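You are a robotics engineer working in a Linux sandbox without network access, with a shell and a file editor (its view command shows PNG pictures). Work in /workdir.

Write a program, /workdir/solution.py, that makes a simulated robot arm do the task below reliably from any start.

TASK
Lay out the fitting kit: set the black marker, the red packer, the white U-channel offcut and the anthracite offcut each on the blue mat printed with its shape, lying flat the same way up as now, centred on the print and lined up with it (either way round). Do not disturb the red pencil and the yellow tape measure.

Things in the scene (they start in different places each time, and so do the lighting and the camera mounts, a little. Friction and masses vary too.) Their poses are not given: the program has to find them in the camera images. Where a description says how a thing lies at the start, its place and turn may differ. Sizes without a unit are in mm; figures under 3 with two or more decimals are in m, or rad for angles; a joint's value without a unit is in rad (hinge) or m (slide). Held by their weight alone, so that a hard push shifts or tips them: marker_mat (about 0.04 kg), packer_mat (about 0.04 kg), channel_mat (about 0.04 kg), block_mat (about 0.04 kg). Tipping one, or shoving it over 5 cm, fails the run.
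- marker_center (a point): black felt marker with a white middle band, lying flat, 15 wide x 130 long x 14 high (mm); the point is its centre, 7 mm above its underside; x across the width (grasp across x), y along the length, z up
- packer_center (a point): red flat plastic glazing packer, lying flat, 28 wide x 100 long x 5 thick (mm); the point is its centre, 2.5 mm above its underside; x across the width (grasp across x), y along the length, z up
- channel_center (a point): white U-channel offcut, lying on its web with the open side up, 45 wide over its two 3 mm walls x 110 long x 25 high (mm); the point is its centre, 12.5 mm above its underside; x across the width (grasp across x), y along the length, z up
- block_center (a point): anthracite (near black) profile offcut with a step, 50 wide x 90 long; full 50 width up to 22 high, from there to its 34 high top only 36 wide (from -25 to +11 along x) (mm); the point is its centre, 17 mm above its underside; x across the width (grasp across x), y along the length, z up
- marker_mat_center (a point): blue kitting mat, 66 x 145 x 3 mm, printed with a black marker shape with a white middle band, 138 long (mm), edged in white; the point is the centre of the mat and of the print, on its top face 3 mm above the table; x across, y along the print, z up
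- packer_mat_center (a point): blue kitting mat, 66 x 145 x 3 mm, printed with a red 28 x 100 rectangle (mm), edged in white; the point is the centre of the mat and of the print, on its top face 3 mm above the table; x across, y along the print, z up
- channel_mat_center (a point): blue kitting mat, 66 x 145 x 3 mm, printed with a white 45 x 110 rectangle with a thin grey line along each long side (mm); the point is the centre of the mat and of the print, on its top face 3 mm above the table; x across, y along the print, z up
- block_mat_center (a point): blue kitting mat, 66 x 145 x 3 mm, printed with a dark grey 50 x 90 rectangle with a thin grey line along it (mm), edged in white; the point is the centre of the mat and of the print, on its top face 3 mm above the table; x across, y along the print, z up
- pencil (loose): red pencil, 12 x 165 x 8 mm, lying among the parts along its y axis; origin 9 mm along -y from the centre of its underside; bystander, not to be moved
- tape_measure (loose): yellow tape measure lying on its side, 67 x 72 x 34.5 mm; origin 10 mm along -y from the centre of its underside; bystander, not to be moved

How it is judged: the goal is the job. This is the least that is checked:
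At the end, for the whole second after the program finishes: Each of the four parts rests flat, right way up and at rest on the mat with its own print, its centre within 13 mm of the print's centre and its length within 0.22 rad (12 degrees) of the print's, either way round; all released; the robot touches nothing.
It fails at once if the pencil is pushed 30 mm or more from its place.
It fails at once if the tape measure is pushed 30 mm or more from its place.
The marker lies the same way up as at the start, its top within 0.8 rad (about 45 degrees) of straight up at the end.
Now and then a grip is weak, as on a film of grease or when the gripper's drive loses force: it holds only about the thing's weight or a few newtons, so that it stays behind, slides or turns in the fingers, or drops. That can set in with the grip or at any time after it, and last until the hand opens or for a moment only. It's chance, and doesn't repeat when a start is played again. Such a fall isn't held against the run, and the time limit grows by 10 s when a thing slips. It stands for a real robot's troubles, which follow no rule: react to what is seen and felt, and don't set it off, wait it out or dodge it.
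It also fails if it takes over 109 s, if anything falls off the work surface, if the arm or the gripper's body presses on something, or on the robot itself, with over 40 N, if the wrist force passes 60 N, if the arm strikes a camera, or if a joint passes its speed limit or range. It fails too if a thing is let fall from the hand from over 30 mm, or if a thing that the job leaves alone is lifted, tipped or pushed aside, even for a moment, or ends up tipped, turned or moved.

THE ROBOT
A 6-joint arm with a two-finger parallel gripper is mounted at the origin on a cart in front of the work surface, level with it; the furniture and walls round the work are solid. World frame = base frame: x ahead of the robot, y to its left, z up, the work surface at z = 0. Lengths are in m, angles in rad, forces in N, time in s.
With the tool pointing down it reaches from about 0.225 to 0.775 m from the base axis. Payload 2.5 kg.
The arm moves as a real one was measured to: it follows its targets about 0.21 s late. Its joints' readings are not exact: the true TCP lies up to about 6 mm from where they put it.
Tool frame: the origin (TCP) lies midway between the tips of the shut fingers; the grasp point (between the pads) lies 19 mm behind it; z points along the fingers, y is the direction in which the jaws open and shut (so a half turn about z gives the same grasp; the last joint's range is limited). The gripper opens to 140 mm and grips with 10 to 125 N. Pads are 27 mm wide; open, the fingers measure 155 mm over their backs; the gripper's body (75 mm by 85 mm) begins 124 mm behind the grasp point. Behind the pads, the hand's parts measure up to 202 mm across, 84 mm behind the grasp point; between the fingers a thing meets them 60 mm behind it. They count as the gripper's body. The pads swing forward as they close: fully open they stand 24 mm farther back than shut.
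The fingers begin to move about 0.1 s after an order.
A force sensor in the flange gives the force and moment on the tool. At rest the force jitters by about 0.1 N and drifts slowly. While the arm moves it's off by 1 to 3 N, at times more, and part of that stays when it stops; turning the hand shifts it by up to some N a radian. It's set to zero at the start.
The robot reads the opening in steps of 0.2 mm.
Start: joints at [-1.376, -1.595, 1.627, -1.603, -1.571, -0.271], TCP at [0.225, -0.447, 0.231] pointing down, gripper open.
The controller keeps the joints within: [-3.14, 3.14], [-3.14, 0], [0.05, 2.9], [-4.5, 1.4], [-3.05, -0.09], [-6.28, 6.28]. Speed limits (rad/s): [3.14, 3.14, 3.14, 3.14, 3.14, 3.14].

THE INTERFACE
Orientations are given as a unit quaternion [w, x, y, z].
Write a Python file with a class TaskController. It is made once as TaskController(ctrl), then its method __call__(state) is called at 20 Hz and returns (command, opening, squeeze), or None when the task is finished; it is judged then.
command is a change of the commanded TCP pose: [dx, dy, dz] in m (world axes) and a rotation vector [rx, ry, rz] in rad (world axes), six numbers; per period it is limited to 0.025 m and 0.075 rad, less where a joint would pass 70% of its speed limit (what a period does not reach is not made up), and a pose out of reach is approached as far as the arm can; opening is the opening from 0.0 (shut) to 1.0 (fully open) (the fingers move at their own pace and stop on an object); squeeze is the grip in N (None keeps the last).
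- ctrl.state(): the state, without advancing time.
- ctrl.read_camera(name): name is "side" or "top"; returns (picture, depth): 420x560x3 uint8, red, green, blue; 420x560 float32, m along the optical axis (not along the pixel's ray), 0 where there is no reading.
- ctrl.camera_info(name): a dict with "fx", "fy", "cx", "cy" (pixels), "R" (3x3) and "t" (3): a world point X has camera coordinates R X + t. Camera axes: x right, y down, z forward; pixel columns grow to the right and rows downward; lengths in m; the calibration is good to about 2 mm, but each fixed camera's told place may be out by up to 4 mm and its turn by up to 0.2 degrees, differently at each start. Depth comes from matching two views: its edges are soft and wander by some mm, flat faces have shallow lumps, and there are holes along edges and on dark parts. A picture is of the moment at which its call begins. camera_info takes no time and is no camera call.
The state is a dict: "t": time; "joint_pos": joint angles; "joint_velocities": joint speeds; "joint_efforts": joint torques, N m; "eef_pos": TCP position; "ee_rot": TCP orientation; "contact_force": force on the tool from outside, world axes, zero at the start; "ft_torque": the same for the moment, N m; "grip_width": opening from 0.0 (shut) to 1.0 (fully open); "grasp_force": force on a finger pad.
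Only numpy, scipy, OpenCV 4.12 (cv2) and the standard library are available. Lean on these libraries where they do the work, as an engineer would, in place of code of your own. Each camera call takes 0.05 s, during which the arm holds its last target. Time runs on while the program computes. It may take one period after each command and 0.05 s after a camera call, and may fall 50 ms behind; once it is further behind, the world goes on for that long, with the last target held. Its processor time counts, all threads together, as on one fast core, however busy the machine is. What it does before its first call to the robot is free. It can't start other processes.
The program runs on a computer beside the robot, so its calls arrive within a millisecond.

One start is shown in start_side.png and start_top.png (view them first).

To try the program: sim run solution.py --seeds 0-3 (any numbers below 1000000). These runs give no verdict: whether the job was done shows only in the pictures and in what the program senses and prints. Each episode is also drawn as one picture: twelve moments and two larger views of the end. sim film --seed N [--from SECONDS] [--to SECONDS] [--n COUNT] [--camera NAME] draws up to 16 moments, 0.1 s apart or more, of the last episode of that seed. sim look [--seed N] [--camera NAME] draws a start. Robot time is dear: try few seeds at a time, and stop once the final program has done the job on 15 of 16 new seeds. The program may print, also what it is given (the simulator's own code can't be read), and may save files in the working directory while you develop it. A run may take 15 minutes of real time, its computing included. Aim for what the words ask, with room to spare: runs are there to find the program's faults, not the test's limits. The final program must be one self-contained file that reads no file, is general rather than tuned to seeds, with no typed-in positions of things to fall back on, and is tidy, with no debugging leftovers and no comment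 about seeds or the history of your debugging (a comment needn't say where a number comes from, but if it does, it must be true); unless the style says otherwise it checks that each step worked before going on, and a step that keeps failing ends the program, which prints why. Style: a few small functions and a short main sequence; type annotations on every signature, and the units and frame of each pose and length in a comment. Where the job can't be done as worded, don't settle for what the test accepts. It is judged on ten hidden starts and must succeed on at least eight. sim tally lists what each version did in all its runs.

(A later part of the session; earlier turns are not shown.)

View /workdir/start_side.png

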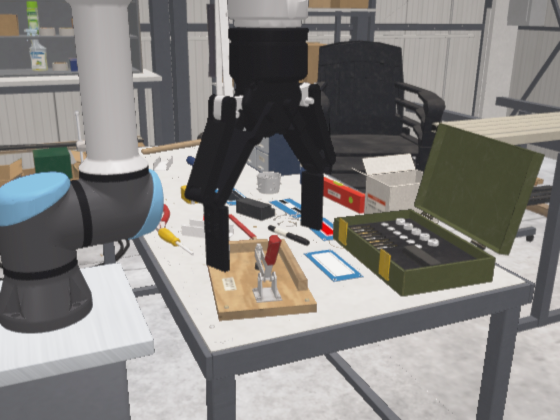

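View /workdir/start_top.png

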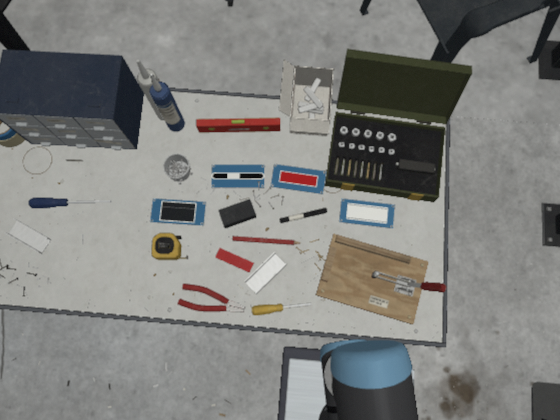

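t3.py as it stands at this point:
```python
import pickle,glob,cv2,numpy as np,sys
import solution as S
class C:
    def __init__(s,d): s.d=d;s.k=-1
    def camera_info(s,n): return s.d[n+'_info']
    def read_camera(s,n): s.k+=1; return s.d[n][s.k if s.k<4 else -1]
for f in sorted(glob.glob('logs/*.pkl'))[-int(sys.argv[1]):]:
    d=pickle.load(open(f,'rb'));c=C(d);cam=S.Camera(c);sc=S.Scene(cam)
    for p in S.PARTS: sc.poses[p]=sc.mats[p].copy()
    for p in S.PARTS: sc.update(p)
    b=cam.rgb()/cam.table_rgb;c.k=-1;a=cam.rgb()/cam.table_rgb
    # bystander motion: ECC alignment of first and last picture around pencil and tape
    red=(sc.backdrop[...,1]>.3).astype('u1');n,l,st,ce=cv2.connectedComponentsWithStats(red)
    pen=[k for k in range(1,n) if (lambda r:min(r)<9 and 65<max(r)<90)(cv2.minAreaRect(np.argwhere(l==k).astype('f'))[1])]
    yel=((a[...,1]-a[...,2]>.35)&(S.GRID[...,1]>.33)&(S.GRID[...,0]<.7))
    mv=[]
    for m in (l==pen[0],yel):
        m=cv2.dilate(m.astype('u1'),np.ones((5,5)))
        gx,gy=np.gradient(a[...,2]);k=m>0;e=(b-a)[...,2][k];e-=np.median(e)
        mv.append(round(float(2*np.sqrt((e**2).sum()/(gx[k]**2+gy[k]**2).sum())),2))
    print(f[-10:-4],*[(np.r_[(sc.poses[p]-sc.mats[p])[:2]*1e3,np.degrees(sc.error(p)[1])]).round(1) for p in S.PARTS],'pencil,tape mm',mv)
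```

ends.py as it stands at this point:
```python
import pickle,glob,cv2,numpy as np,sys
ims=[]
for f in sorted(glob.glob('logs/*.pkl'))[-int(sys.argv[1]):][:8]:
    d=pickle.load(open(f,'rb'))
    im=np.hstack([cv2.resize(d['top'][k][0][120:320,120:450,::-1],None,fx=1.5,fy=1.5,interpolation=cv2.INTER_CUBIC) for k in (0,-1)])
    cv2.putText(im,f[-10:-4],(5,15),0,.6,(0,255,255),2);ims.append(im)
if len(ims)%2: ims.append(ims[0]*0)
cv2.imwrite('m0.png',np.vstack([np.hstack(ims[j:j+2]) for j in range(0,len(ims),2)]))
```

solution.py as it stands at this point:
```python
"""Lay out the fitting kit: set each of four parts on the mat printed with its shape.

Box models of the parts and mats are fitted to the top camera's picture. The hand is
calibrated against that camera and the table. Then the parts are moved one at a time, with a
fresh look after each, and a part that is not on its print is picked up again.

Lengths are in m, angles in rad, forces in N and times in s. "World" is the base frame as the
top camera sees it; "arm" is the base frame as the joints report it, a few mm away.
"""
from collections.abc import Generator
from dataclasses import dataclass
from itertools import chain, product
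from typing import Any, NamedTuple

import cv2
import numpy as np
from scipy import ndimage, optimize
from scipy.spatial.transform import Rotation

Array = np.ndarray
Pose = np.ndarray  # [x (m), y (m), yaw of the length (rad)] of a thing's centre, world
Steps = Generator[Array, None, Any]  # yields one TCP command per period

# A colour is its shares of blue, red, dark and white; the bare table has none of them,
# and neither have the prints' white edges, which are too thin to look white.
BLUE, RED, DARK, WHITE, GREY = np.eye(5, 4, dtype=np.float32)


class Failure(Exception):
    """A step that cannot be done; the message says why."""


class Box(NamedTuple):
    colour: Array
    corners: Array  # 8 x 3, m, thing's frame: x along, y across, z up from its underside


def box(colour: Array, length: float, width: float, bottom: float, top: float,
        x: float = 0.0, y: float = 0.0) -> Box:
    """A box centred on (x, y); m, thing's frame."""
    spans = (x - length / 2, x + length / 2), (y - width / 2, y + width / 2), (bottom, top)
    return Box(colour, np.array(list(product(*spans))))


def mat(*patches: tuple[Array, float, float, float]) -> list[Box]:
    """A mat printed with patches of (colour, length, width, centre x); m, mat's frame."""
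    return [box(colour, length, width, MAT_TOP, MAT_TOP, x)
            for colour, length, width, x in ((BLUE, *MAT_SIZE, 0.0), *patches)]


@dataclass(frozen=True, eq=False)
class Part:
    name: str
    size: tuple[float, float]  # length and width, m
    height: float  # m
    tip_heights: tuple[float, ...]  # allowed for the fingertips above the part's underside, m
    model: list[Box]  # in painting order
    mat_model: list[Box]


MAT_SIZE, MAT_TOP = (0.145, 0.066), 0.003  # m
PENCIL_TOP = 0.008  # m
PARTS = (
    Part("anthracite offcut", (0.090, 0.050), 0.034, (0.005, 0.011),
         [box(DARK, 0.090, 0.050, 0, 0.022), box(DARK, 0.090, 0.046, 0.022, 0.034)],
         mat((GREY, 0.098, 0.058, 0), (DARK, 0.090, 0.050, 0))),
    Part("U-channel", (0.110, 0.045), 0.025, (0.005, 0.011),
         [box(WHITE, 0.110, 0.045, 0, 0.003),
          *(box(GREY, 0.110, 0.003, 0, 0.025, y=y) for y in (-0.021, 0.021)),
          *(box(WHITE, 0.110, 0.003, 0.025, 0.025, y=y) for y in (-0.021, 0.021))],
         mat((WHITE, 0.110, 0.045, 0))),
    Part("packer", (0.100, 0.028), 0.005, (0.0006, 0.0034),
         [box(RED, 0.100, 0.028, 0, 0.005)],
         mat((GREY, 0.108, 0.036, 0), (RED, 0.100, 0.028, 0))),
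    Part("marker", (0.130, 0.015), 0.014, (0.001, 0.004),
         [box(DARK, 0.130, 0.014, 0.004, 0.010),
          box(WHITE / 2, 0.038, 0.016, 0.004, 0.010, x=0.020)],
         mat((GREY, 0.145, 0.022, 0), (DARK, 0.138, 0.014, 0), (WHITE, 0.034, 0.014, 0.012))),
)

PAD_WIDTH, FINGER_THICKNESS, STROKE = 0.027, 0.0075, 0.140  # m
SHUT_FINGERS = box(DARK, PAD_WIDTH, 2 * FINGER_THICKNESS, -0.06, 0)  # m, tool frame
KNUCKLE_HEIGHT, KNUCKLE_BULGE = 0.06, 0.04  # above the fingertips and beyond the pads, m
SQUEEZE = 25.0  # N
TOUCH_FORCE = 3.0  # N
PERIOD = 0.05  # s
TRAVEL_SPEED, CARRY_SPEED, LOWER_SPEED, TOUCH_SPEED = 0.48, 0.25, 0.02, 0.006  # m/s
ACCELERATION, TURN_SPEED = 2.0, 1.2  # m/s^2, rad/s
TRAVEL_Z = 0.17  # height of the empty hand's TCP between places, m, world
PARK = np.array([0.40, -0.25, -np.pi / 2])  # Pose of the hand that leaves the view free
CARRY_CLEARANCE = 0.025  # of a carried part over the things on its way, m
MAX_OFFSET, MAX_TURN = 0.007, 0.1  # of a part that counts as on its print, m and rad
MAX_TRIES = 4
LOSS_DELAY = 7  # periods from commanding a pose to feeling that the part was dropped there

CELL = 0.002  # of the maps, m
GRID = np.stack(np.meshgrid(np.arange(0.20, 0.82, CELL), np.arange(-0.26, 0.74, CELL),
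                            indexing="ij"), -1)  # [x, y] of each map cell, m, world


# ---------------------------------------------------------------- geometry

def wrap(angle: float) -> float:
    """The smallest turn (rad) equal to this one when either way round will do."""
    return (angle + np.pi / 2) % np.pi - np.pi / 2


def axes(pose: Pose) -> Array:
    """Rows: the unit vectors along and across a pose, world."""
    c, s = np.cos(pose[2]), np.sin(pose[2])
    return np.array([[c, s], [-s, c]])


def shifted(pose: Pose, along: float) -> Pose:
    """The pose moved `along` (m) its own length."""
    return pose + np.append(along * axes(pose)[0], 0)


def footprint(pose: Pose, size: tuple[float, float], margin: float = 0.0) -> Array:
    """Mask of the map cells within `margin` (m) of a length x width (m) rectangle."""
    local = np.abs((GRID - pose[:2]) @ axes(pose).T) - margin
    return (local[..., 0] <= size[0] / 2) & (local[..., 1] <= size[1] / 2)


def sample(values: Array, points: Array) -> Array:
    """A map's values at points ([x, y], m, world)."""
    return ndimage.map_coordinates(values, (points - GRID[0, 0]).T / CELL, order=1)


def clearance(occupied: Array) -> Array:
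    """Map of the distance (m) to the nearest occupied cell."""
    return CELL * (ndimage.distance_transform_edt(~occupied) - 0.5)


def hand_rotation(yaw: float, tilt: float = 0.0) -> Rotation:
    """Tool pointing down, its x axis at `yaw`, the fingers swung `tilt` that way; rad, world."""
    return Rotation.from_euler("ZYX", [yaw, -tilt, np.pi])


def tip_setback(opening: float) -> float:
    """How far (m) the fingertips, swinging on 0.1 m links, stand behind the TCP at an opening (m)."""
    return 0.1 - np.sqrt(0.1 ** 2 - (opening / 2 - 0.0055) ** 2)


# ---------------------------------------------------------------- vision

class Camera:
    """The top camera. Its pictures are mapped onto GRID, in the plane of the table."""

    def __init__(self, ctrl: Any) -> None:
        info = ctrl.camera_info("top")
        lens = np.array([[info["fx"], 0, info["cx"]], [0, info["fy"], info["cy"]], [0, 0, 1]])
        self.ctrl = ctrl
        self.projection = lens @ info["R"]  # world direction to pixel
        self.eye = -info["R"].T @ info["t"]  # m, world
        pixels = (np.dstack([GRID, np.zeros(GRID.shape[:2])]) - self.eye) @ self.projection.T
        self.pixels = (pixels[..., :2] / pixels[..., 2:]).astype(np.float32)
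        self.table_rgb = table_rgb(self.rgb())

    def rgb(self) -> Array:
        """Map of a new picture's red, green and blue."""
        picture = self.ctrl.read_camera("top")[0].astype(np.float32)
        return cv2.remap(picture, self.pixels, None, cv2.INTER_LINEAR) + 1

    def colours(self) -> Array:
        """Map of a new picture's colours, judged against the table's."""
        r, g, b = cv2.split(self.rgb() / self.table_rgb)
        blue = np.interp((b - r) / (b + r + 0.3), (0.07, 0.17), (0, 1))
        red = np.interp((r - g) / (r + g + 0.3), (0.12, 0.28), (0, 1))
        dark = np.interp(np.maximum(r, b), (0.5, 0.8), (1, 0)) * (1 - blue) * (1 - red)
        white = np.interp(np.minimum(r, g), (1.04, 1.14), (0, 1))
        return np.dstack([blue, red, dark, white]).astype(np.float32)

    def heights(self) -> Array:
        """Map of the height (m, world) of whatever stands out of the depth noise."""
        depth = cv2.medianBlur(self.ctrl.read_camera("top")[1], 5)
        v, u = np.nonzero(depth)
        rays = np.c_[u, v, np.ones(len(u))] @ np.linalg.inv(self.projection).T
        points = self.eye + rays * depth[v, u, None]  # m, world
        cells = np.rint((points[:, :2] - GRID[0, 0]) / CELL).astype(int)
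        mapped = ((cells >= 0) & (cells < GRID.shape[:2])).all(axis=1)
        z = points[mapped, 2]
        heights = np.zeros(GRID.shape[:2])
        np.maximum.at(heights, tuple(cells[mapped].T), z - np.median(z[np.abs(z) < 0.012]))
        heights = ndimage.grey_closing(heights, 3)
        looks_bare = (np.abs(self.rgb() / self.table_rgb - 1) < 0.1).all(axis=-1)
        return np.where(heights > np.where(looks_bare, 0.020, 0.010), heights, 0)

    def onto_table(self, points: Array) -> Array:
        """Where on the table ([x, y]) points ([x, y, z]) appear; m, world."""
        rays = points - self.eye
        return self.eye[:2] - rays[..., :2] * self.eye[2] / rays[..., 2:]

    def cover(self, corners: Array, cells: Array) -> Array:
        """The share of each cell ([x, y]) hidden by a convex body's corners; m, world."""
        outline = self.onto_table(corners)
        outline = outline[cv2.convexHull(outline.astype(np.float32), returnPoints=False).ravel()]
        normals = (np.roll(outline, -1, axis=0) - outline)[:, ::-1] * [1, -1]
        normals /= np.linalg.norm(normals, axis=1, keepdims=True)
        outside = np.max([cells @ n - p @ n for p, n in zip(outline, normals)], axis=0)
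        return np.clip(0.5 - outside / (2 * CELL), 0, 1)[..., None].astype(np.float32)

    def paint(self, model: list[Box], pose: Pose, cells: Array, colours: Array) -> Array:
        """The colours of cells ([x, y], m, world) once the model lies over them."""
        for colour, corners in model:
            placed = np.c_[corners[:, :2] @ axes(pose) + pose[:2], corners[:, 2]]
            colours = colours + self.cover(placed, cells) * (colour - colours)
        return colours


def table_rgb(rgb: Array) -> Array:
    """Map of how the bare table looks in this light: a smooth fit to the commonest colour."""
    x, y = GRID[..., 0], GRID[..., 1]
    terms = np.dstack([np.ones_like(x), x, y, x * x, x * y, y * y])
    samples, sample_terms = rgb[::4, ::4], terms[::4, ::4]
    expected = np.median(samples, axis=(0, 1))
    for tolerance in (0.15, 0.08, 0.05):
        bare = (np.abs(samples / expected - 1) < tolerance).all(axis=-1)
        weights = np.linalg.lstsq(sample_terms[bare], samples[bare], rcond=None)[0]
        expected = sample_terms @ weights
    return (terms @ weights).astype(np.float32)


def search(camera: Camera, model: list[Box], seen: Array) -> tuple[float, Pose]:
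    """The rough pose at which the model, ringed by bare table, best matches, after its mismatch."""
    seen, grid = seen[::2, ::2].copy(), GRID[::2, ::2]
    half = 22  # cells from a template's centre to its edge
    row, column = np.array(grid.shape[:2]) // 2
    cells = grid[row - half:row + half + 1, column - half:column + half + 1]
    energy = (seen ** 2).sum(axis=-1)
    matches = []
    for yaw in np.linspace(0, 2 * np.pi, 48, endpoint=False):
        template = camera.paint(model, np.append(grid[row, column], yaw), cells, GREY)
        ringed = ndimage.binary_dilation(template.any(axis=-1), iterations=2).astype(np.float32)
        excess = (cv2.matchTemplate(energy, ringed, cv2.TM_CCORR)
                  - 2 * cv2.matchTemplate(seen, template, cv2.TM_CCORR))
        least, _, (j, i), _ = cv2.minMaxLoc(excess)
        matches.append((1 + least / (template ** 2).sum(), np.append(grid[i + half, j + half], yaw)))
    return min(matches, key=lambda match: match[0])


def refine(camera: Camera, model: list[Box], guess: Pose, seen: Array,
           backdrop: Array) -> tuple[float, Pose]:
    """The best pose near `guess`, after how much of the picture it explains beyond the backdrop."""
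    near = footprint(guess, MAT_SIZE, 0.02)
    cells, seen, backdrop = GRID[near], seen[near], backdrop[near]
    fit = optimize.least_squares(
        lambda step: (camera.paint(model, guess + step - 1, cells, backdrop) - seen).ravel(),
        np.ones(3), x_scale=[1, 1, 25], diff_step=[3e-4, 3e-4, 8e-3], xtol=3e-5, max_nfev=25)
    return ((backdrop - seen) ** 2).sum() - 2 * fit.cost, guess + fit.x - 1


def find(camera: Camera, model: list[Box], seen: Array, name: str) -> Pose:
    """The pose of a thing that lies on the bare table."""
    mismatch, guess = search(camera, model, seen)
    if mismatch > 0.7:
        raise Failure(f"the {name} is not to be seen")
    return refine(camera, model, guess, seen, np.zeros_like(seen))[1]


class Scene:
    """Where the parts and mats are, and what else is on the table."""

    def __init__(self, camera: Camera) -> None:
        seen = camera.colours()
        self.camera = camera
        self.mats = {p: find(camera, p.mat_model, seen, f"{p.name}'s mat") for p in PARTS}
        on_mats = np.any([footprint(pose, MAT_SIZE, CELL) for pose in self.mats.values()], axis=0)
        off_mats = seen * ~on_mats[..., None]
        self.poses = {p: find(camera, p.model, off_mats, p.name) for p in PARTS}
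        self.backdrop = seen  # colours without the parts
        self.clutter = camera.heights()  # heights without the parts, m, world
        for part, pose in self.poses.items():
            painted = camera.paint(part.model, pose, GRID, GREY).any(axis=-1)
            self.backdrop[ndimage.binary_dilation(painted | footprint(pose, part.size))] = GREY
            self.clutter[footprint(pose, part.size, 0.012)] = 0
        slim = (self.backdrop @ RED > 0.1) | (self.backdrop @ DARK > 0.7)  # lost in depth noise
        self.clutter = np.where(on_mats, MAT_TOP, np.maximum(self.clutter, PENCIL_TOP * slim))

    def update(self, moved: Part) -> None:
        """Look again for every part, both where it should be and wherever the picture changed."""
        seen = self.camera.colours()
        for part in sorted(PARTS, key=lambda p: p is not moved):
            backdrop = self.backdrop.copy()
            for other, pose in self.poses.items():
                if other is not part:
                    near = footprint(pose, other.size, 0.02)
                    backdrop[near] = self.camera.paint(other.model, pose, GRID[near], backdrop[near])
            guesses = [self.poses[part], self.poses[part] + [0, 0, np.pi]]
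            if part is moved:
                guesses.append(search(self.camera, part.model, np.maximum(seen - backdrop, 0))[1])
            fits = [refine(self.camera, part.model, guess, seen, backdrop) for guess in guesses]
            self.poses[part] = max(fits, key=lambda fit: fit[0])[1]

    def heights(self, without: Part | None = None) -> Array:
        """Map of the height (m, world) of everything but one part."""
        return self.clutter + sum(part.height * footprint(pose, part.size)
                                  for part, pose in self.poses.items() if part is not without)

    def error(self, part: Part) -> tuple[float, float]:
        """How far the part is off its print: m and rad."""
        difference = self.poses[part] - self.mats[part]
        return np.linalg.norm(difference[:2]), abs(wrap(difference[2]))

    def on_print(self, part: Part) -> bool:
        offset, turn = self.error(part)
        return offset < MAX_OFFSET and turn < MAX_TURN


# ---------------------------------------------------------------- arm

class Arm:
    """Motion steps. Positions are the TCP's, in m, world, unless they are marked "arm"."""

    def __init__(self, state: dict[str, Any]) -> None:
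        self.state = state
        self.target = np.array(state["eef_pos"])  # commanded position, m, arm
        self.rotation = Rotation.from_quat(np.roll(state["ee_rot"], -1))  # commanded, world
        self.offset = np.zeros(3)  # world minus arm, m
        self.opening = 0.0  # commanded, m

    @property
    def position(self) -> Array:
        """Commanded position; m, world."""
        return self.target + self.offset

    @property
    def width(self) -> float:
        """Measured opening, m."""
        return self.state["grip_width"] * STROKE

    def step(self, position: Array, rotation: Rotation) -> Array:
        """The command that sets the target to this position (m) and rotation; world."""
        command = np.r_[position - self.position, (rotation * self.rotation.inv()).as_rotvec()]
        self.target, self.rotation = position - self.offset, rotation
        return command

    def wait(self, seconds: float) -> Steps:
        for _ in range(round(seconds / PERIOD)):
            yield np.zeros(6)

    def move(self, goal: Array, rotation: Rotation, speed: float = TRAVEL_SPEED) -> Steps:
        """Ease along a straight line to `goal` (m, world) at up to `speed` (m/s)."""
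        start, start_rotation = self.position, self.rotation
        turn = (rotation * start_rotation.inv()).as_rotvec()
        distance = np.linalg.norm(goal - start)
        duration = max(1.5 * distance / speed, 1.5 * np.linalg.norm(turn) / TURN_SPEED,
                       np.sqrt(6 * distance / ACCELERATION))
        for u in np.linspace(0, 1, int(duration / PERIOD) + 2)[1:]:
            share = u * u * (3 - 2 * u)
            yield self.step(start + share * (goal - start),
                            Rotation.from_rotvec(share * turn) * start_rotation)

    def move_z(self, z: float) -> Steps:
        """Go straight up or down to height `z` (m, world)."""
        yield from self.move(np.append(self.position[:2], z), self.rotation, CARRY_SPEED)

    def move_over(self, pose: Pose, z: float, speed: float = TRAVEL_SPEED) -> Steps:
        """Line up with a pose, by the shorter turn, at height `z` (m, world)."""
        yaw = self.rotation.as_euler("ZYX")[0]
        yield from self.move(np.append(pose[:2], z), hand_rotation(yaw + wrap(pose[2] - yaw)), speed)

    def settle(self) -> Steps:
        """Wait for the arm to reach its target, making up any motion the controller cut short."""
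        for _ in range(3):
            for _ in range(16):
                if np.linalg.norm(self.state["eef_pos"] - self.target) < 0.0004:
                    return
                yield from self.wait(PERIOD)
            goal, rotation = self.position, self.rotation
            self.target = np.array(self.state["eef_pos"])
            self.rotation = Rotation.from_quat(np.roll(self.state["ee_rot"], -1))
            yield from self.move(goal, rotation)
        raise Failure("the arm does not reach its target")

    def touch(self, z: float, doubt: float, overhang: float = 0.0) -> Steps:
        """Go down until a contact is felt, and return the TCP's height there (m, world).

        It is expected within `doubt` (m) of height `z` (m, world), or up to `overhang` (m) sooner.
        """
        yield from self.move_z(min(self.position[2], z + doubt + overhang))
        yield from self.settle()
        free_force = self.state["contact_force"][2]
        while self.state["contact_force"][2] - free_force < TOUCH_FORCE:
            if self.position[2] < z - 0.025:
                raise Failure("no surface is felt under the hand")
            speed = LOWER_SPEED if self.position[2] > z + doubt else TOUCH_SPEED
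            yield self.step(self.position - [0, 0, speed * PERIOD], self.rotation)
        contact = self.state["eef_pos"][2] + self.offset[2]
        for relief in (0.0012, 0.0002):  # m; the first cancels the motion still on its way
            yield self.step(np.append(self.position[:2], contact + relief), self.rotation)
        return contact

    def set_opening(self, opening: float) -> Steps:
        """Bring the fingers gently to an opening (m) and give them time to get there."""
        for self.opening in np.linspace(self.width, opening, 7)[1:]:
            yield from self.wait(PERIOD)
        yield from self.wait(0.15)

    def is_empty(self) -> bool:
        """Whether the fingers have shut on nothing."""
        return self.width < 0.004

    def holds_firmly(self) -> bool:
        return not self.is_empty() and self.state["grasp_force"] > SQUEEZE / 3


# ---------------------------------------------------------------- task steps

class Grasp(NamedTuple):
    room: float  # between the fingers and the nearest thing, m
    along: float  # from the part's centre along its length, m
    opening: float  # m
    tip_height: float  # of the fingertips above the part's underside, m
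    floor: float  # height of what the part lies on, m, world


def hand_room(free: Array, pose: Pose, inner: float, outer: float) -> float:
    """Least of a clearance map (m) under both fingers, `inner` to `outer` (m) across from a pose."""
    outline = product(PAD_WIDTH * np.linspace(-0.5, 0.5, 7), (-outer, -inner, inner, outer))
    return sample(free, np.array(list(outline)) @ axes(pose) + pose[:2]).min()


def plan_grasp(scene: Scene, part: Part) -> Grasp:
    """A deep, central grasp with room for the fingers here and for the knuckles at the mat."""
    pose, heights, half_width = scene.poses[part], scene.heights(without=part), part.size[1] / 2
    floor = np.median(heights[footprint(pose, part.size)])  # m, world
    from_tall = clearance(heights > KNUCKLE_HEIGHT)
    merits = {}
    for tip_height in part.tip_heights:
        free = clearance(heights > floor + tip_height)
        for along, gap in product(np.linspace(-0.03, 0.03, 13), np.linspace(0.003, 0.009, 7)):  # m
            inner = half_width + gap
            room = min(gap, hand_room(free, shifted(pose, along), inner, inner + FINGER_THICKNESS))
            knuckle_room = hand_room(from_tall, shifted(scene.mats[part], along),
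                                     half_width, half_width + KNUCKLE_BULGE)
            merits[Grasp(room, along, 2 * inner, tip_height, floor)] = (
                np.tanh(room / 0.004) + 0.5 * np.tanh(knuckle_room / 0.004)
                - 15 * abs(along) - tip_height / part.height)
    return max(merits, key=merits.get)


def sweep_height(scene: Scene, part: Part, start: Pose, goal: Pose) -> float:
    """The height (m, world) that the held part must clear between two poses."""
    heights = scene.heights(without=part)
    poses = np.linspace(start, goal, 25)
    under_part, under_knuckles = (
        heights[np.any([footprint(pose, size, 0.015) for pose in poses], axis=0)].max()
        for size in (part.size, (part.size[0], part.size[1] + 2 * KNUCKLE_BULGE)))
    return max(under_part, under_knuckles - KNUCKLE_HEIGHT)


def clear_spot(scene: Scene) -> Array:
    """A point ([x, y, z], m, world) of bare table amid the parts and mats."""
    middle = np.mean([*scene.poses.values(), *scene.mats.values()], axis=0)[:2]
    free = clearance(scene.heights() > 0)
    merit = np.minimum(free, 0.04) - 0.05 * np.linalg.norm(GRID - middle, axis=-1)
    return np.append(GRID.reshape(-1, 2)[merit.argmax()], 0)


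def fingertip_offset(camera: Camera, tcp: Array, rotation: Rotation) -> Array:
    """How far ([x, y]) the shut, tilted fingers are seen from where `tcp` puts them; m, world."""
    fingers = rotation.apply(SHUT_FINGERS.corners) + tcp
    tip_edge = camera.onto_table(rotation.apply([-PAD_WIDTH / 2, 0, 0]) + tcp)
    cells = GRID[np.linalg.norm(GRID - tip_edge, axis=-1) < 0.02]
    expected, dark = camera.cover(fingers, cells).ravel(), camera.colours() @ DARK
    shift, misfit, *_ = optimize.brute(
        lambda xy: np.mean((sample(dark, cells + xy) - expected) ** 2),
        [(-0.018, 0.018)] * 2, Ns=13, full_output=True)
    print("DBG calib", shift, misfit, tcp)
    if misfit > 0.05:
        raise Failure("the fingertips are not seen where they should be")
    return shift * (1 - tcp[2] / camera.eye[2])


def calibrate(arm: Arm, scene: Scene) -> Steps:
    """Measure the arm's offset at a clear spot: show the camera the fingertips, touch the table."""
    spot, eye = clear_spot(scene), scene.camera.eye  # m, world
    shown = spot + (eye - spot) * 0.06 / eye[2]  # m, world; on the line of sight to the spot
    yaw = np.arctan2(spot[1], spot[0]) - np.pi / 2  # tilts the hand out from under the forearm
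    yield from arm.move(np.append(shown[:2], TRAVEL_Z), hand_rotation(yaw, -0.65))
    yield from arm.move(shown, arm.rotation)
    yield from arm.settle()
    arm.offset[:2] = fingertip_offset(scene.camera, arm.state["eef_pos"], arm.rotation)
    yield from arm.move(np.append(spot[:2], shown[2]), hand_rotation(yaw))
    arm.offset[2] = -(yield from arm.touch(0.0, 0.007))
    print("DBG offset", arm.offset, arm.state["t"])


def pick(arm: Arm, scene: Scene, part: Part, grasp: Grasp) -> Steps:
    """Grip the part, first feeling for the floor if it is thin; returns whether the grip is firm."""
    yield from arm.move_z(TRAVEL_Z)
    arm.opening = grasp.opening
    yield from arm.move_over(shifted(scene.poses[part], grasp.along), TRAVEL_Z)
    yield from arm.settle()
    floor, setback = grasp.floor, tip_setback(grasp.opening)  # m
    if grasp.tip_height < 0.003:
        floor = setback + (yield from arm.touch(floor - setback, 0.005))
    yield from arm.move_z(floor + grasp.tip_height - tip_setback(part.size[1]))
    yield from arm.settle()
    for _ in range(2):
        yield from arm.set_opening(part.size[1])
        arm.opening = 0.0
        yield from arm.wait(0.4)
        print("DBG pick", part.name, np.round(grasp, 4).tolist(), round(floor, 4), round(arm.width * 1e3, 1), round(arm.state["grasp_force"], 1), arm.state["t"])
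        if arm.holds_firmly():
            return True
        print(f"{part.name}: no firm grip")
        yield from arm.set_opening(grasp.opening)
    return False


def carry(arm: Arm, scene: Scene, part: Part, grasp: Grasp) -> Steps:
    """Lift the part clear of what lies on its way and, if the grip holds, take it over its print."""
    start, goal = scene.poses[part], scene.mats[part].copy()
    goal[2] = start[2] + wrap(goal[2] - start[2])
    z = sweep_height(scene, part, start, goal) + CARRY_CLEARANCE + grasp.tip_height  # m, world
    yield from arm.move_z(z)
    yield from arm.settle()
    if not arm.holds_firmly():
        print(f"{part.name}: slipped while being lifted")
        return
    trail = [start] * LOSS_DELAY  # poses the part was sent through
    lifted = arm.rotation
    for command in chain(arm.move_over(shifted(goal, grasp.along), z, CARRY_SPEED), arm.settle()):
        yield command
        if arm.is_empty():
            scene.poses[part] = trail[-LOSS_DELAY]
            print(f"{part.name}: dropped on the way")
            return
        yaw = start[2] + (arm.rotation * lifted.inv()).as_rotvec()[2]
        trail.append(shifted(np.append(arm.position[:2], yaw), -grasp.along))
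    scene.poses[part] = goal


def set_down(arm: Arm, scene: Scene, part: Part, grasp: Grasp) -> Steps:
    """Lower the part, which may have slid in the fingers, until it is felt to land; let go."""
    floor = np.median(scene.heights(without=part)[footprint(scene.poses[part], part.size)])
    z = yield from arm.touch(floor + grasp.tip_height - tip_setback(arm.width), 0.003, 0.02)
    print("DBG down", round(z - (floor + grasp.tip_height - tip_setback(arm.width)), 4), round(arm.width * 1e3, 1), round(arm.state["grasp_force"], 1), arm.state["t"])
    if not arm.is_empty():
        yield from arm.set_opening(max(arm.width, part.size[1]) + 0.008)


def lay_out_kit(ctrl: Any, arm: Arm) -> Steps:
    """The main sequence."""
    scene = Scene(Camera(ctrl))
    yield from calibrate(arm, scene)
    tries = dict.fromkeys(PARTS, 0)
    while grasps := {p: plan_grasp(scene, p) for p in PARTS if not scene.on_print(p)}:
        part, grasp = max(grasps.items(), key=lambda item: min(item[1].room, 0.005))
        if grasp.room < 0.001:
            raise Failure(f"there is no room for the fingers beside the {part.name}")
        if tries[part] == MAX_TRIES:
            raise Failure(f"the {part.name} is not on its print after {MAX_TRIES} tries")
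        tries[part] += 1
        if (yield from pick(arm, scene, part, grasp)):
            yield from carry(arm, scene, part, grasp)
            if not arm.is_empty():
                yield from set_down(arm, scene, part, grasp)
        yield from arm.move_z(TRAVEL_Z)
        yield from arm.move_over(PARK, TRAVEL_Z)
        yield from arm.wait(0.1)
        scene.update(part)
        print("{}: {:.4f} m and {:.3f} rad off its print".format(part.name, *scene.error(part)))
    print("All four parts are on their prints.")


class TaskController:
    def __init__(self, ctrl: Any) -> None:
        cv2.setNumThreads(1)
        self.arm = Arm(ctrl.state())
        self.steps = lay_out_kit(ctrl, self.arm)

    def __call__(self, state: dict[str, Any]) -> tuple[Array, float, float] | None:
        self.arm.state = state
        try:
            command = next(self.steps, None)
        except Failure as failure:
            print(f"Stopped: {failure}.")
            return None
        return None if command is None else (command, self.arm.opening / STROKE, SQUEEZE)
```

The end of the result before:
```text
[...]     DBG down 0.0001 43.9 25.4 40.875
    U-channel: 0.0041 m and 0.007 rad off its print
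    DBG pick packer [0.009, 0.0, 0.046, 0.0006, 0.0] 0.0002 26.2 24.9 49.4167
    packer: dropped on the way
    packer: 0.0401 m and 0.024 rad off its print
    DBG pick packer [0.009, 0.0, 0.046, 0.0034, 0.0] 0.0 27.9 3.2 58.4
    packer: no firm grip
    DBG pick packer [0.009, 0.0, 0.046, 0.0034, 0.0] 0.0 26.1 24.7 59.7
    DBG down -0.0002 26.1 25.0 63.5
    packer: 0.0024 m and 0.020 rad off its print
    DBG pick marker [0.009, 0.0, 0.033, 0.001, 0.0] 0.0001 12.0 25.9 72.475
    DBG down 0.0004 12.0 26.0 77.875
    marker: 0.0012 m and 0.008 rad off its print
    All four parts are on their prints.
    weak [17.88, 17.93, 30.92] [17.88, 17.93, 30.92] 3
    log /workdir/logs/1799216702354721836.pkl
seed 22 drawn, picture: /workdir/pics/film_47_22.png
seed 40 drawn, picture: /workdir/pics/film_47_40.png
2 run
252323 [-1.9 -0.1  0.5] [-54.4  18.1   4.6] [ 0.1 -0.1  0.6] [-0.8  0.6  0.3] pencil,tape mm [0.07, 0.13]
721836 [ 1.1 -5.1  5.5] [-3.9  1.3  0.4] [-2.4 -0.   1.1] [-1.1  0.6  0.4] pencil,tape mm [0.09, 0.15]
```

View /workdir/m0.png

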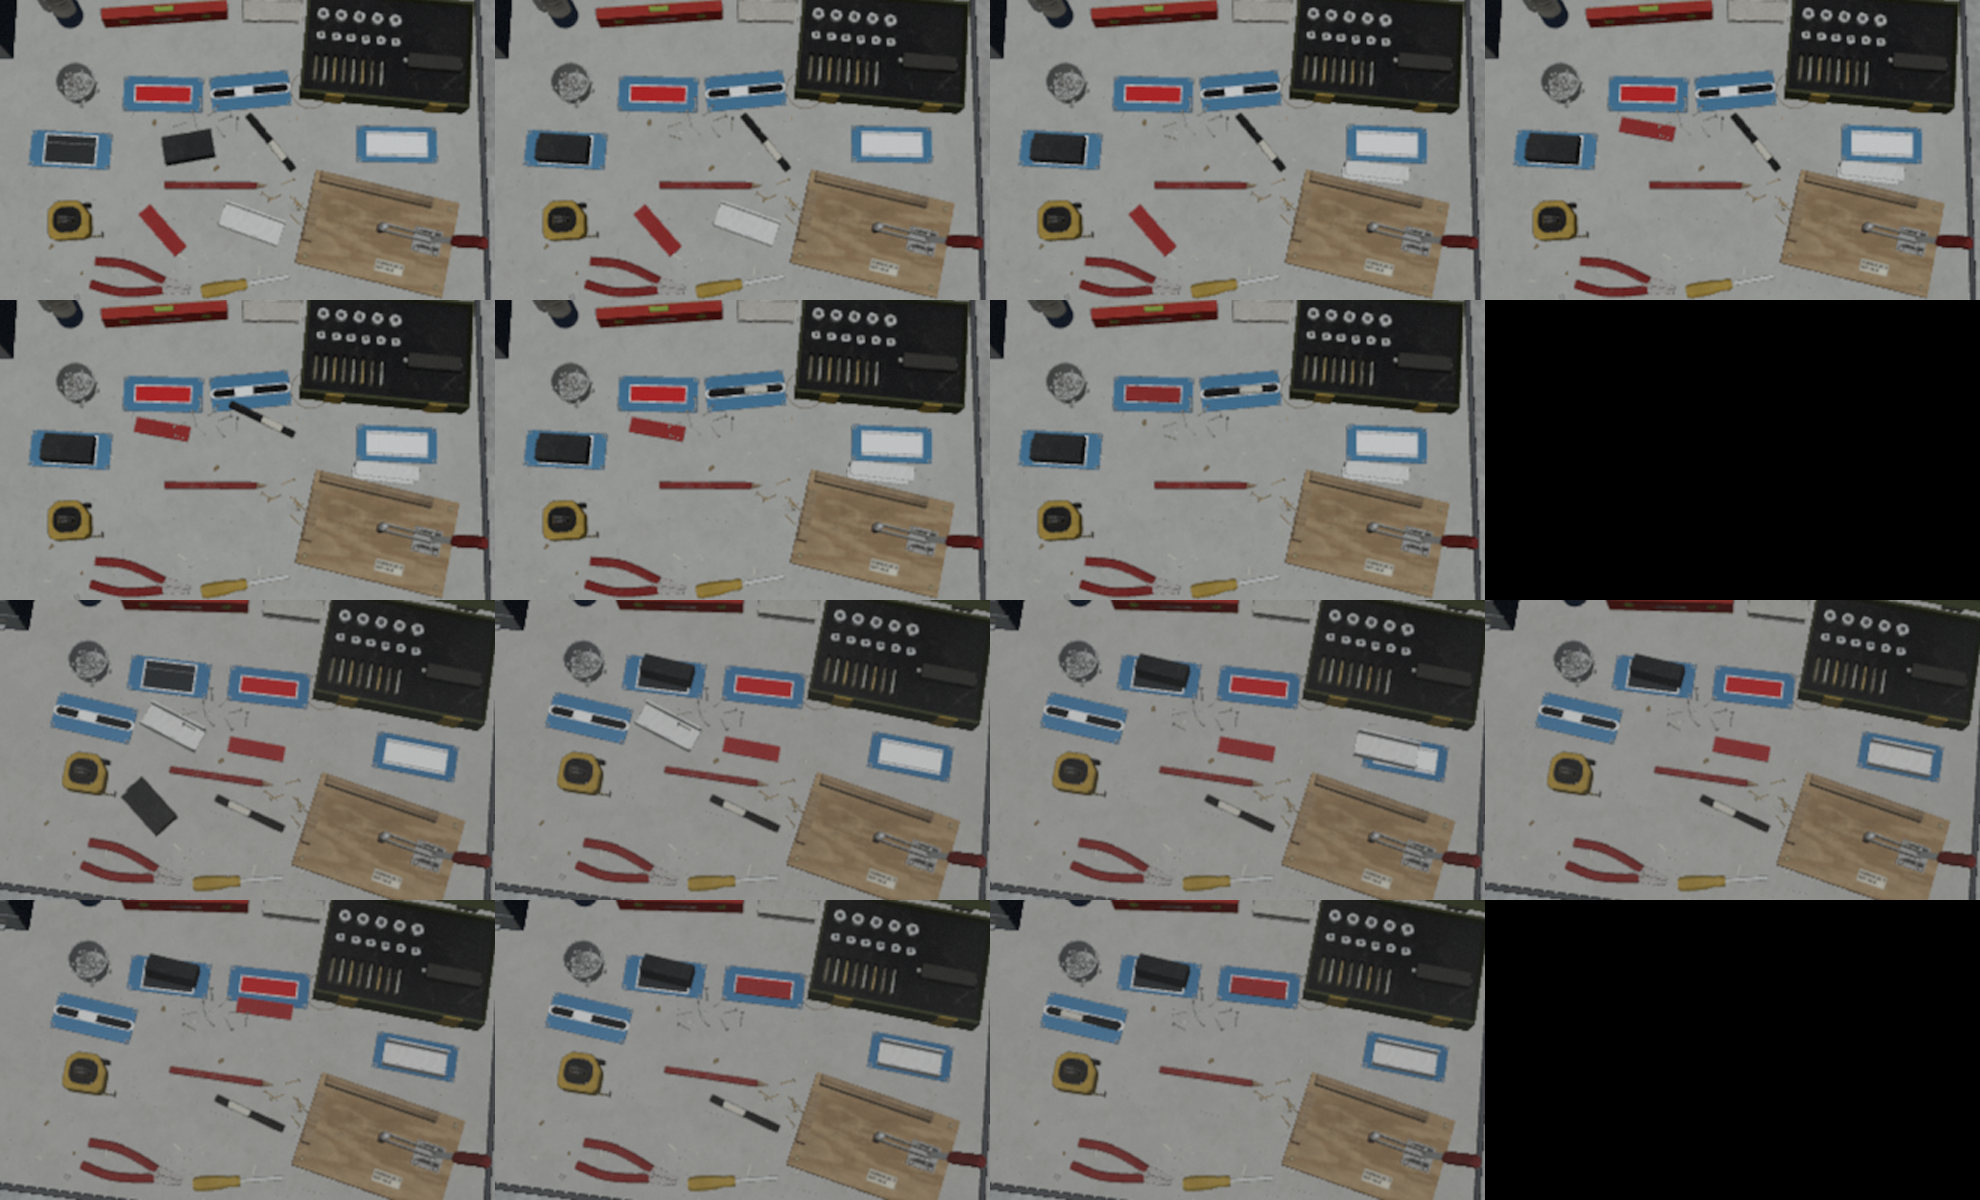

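```bash
cd /workdir; python3 - <<'E'
import re
s=open('solution.py').read()
def rep(a,b):
    global s
    assert s.count(a)==1,a
    s=s.replace(a,b)
a=s.index("    def move(self");b=s.index("    def move_z(")
s=s[:a]+'''    def move(self, goal: Array, rotation: Rotation, speed: float = TRAVEL_SPEED,
             bow: float = 0.0) -> Steps:
        """Ease along a `curve` to `goal` (m, world) at up to about `speed` (m/s)."""
        start, start_rotation = self.position, self.rotation
        turn = (rotation * start_rotation.inv()).as_rotvec()
        distance = np.linalg.norm(goal - start) * np.hypot(1, 2 * bow)
        duration = max(1.5 * distance / speed, 1.5 * np.linalg.norm(turn) / TURN_SPEED,
                       np.sqrt(6 * distance / ACCELERATION))
        for u in np.linspace(0, 1, int(duration / PERIOD) + 2)[1:]:
            share = u * u * (3 - 2 * u)
            yield self.step(curve(start, goal, bow, share),
                            Rotation.from_rotvec(share * turn) * start_rotation)

'''+s[b:]
rep("z: float, speed: float = TRAVEL_SPEED) -> Steps:","z: float, speed: float = TRAVEL_SPEED,\n                  bow: float = 0.0) -> Steps:")
rep("        yield from self.move(np.append(pose[:2], z), hand_rotation(yaw + wrap(pose[2] - yaw)), speed)","        rotation = hand_rotation(yaw + wrap(pose[2] - yaw))\n        yield from self.move(np.append(pose[:2], z), rotation, speed, bow)")
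rep('''def footprint(''','''def curve(start: Array, goal: Array, bow: float, share: float) -> Array:
    """The position or Pose (world) at `share` of a way bowed to the left by `bow` of its length."""
    way = goal - start
    return start + share * way + 4 * share * (1 - share) * bow * np.array([-way[1], way[0], 0])


def footprint(''')
a=s.index("def sweep_height(");b=s.index("def clear_spot(")
s=s[:a]+'''def highest_under(heights: Array, poses: list[Pose], size: Array) -> float:
    """The highest thing (m, world) under a length x width (m) rectangle at any of the poses."""
    rectangle = np.array(list(product(np.linspace(-0.5, 0.5, 25), repeat=2))) * size
    return sample(heights, np.vstack([rectangle @ axes(p) + p[:2] for p in poses])).max()


def plan_route(scene: Scene, part: Part, start: Pose, goal: Pose) -> tuple[float, float]:
    """A low route, so that a dropped part stays upright: the height (m, world) to clear, its bow."""
    heights, size = scene.heights(without=part), np.add(part.size, [0.016, 0.03])  # m
    routes = []
    for bow in np.linspace(-0.4, 0.4, 9):
        poses = [curve(start, goal, bow, share) for share in np.linspace(0, 1, 40)]
        if bow == 0 or all(0.3 < np.hypot(*pose[:2]) < 0.72 for pose in poses):  # well in reach
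            under_knuckles = highest_under(heights, poses, size + [0, 2 * KNUCKLE_BULGE])
            top = max(highest_under(heights, poses, size), under_knuckles - KNUCKLE_HEIGHT)
            routes.append((top, bow))
    return min(routes, key=lambda route: route[0] + 0.015 * abs(route[1]))


'''+s[b:]
rep("np.linspace(-0.4, 0.4, 9)","0.1 * np.arange(-4, 5)")
rep("    z = sweep_height(scene, part, start, goal) + CARRY_CLEARANCE + grasp.tip_height  # m, world\n","    top, bow = plan_route(scene, part, start, goal)\n    z = top + CARRY_CLEARANCE + grasp.tip_height  # m, world\n")
rep("    for command in chain(arm.move_over(shifted(goal, grasp.along), z, CARRY_SPEED), arm.settle()):","    travel = arm.move_over(shifted(goal, grasp.along), z, CARRY_SPEED, bow)\n    for command in chain(travel, arm.settle()):")
rep("CARRY_CLEARANCE = 0.025","CARRY_CLEARANCE = 0.020")
rep('''        if arm.holds_firmly():
            return True
        print(f"{part.name}: no firm grip")
''','''        if not arm.holds_firmly():
            print(f"{part.name}: no firm grip")
        elif abs(arm.width - part.size[1]) > 0.007:
            print(f"{part.name}: {arm.width:.3f} m wide in the fingers, so it has tipped over")
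        else:
            return True
''')
rep("returns whether the grip is firm","returns whether the grip is good")
rep('''    tries = dict.fromkeys(PARTS, 0)
    while grasps := {p: plan_grasp(scene, p) for p in PARTS if not scene.on_print(p)}:
        part, grasp = max(grasps.items(), key=lambda item: min(item[1].room, 0.005))
''','''    tries, laid = dict.fromkeys(PARTS, 0), dict.fromkeys(PARTS, False)
    while waiting := [p for p in PARTS if not (laid[p] and scene.on_print(p))]:
        part, grasp = max(((p, plan_grasp(scene, p)) for p in waiting),
                          key=lambda option: min(option[1].room, 0.005))
''')
a=s.index("        if (yield from pick(");b=s.index("        scene.update(part)")
s=s[:a]+'''        laid[part] = yield from transfer(arm, scene, part, grasp)
        yield from arm.move_z(TRAVEL_Z)
        yield from arm.move_over(PARK, TRAVEL_Z)
        yield from arm.wait(0.1)
'''+s[b:]
rep('''def lay_out_kit(''','''def transfer(arm: Arm, scene: Scene, part: Part, grasp: Grasp) -> Steps:
    """One try at moving a part; returns whether it was set down rather than missed or dropped."""
    if not (yield from pick(arm, scene, part, grasp)):
        return False
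    yield from carry(arm, scene, part, grasp)
    if not arm.is_empty():
        yield from set_down(arm, scene, part, grasp)
    return not arm.is_empty()


def lay_out_kit(''')
rep('''    if not arm.is_empty():
        yield from arm.set_opening(max(''','''    if arm.is_empty():
        print(f"{part.name}: dropped while being lowered")
    else:
        yield from arm.set_opening(max(''')
rep("    z = yield from arm.touch(floor + grasp","    yield from arm.touch(floor + grasp")
s=re.sub(r' *print\("DBG.*\n','',s)
rep('"""The rough pose at which the model, ringed by bare table, best matches, after its mismatch."""','"""The model\'s best match, ringed by bare table: its mismatch (0 is perfect) and rough pose."""')
rep('"""The best pose near `guess`, after how much of the picture it explains beyond the backdrop."""','"""The model\'s best fit near `guess`: how much it explains beyond the backdrop, and its pose."""')
rep("    fit = optimize.least_squares(\n","    fit = optimize.least_squares(  # steps count from 1, as the solver's step sizes are relative\n")
open('solution.py','w').write(s)
E
cat >> logtail.py <<'E'
_pr = plan_route
def plan_route(*a):
    r = _pr(*a); print('  route', np.round(r, 3)); return r
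E
cat solution.py logtail.py > dev.py; sim run dev.py --seeds 21-23,10 ; python3 t3.py 4; python3 ends.py 4; awk 'length>100{print FILENAME": "FNR": "length}' solution.py
```

View /workdir/m0.png

```text
seed 21: ran (65.32 s, 4.22 s of it while the program computed)
  peaks (forces smoothed over 0.04 s; joint_speed as a share of its limit): {'wrist_N': 13.6, 'joint_speed': 0.58}
  printed:
      route [ 0.008 -0.1  ]
    anthracite offcut: 0.0008 m and 0.020 rad off its print
      route [ 0.005 -0.2  ]
    U-channel: 0.0015 m and 0.009 rad off its print
      route [0.003 0.   ]
    packer: 0.0021 m and 0.000 rad off its print
      route [ 0.017 -0.2  ]
    marker: 0.0004 m and 0.013 rad off its print
    All four parts are on their prints.
    weak [] [] 0
    log /workdir/logs/1799216838930101533.pkl
seed 22: ran (65.05 s, 4.3 s of it while the program computed)
  peaks (forces smoothed over 0.04 s; joint_speed as a share of its limit): {'wrist_N': 12.85, 'joint_speed': 0.61}
  printed:
      route [0.003 0.   ]
    anthracite offcut: 0.0016 m and 0.004 rad off its print
      route [0.022 0.3  ]
    U-channel: 0.0031 m and 0.013 rad off its print
      route [0.008 0.   ]
    packer: 0.0002 m and 0.009 rad off its print
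      route [0.003 0.   ]
    marker: 0.0009 m and 0.007 rad off its print
    All four parts are on their prints.
    weak [] [] 0
    log /workdir/logs/1799216837580066187.pkl
seed 23: ran (66.33 s, 4.22 s of it while the program computed)
  peaks (forces smoothed over 0.04 s; joint_speed as a share of its limit): {'wrist_N': 15.29, 'joint_speed': 0.59}
  printed:
      route [ 0.003 -0.1  ]
    anthracite offcut: 0.0014 m and 0.035 rad off its print
      route [0.014 0.   ]
    U-channel: 0.0019 m and 0.013 rad off its print
      route [ 0.008 -0.1  ]
    packer: 0.0017 m and 0.016 rad off its print
      route [0.003 0.   ]
    marker: 0.0043 m and 0.016 rad off its print
    All four parts are on their prints.
    weak [] [] 0
    log /workdir/logs/1799216842610554575.pkl
seed 10: ran (67.16 s, 4.01 s of it while the program computed)
  peaks (forces smoothed over 0.04 s; joint_speed as a share of its limit): {'wrist_N': 19.27, 'joint_speed': 0.54}
  printed:
      route [ 0.003 -0.2  ]
    anthracite offcut: 0.0032 m and 0.010 rad off its print
      route [0.122 0.   ]
    U-channel: 0.0017 m and 0.007 rad off its print
      route [0.008 0.   ]
    packer: 0.0003 m and 0.010 rad off its print
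      route [0.008 0.2  ]
    marker: 0.0032 m and 0.001 rad off its print
    All four parts are on their prints.
    weak [] [] 0
    log /workdir/logs/1799216841095120051.pkl
seed 10 drawn, picture: /workdir/pics/film_51_10.png
seed 21 drawn, picture: /workdir/pics/film_51_21.png
seed 22 drawn, picture: /workdir/pics/film_51_22.png
seed 23 drawn, picture: /workdir/pics/film_51_23.png
4 run
066187 [-1.9 -0.1  0.5] [-1.8 -2.5  0.7] [ 0.1 -0.1  0.5] [-0.8  0.4  0.4] pencil,tape mm [0.07, 0.12]
101533 [-0.8 -0.3  1.2] [1.2 0.9 0.5] [-0.7 -1.9  0. ] [-0.1  0.4  0.7] pencil,tape mm [0.1, nan]
120051 [-3.1 -0.9  0.6] [-0.6 -1.6  0.4] [ 0.1 -0.2  0.6] [-1.5 -2.8  0.1] pencil,tape mm [0.09, 0.12]
554575 [-1.2 -0.6  2. ] [0.9 1.7 0.7] [-0.6 -1.6  0.9] [-1.6 -4.   0.9] pencil,tape mm [0.07, 0.12]
solution.py: 147: 102
solution.py: 244: 101
solution.py: 294: 101
solution.py: 428: 101
solution.py: 459: 101
solution.py: 507: 101
solution.py: 532: 101
numpy/_core/fromnumeric.py:3860: RuntimeWarning: Mean of empty slice.
  return _methods._mean(a, axis=axis, dtype=dtype,
numpy/_core/_methods.py:144: RuntimeWarning: invalid value encountered in divide
  ret = ret.dtype.type(ret / rcount)
/workdir/t3.py:20: RuntimeWarning: invalid value encountered in scalar divide
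  mv.append(round(float(2*np.sqrt((e**2).sum()/(gx[k]**2+gy[k]**2).sum())),2))
```

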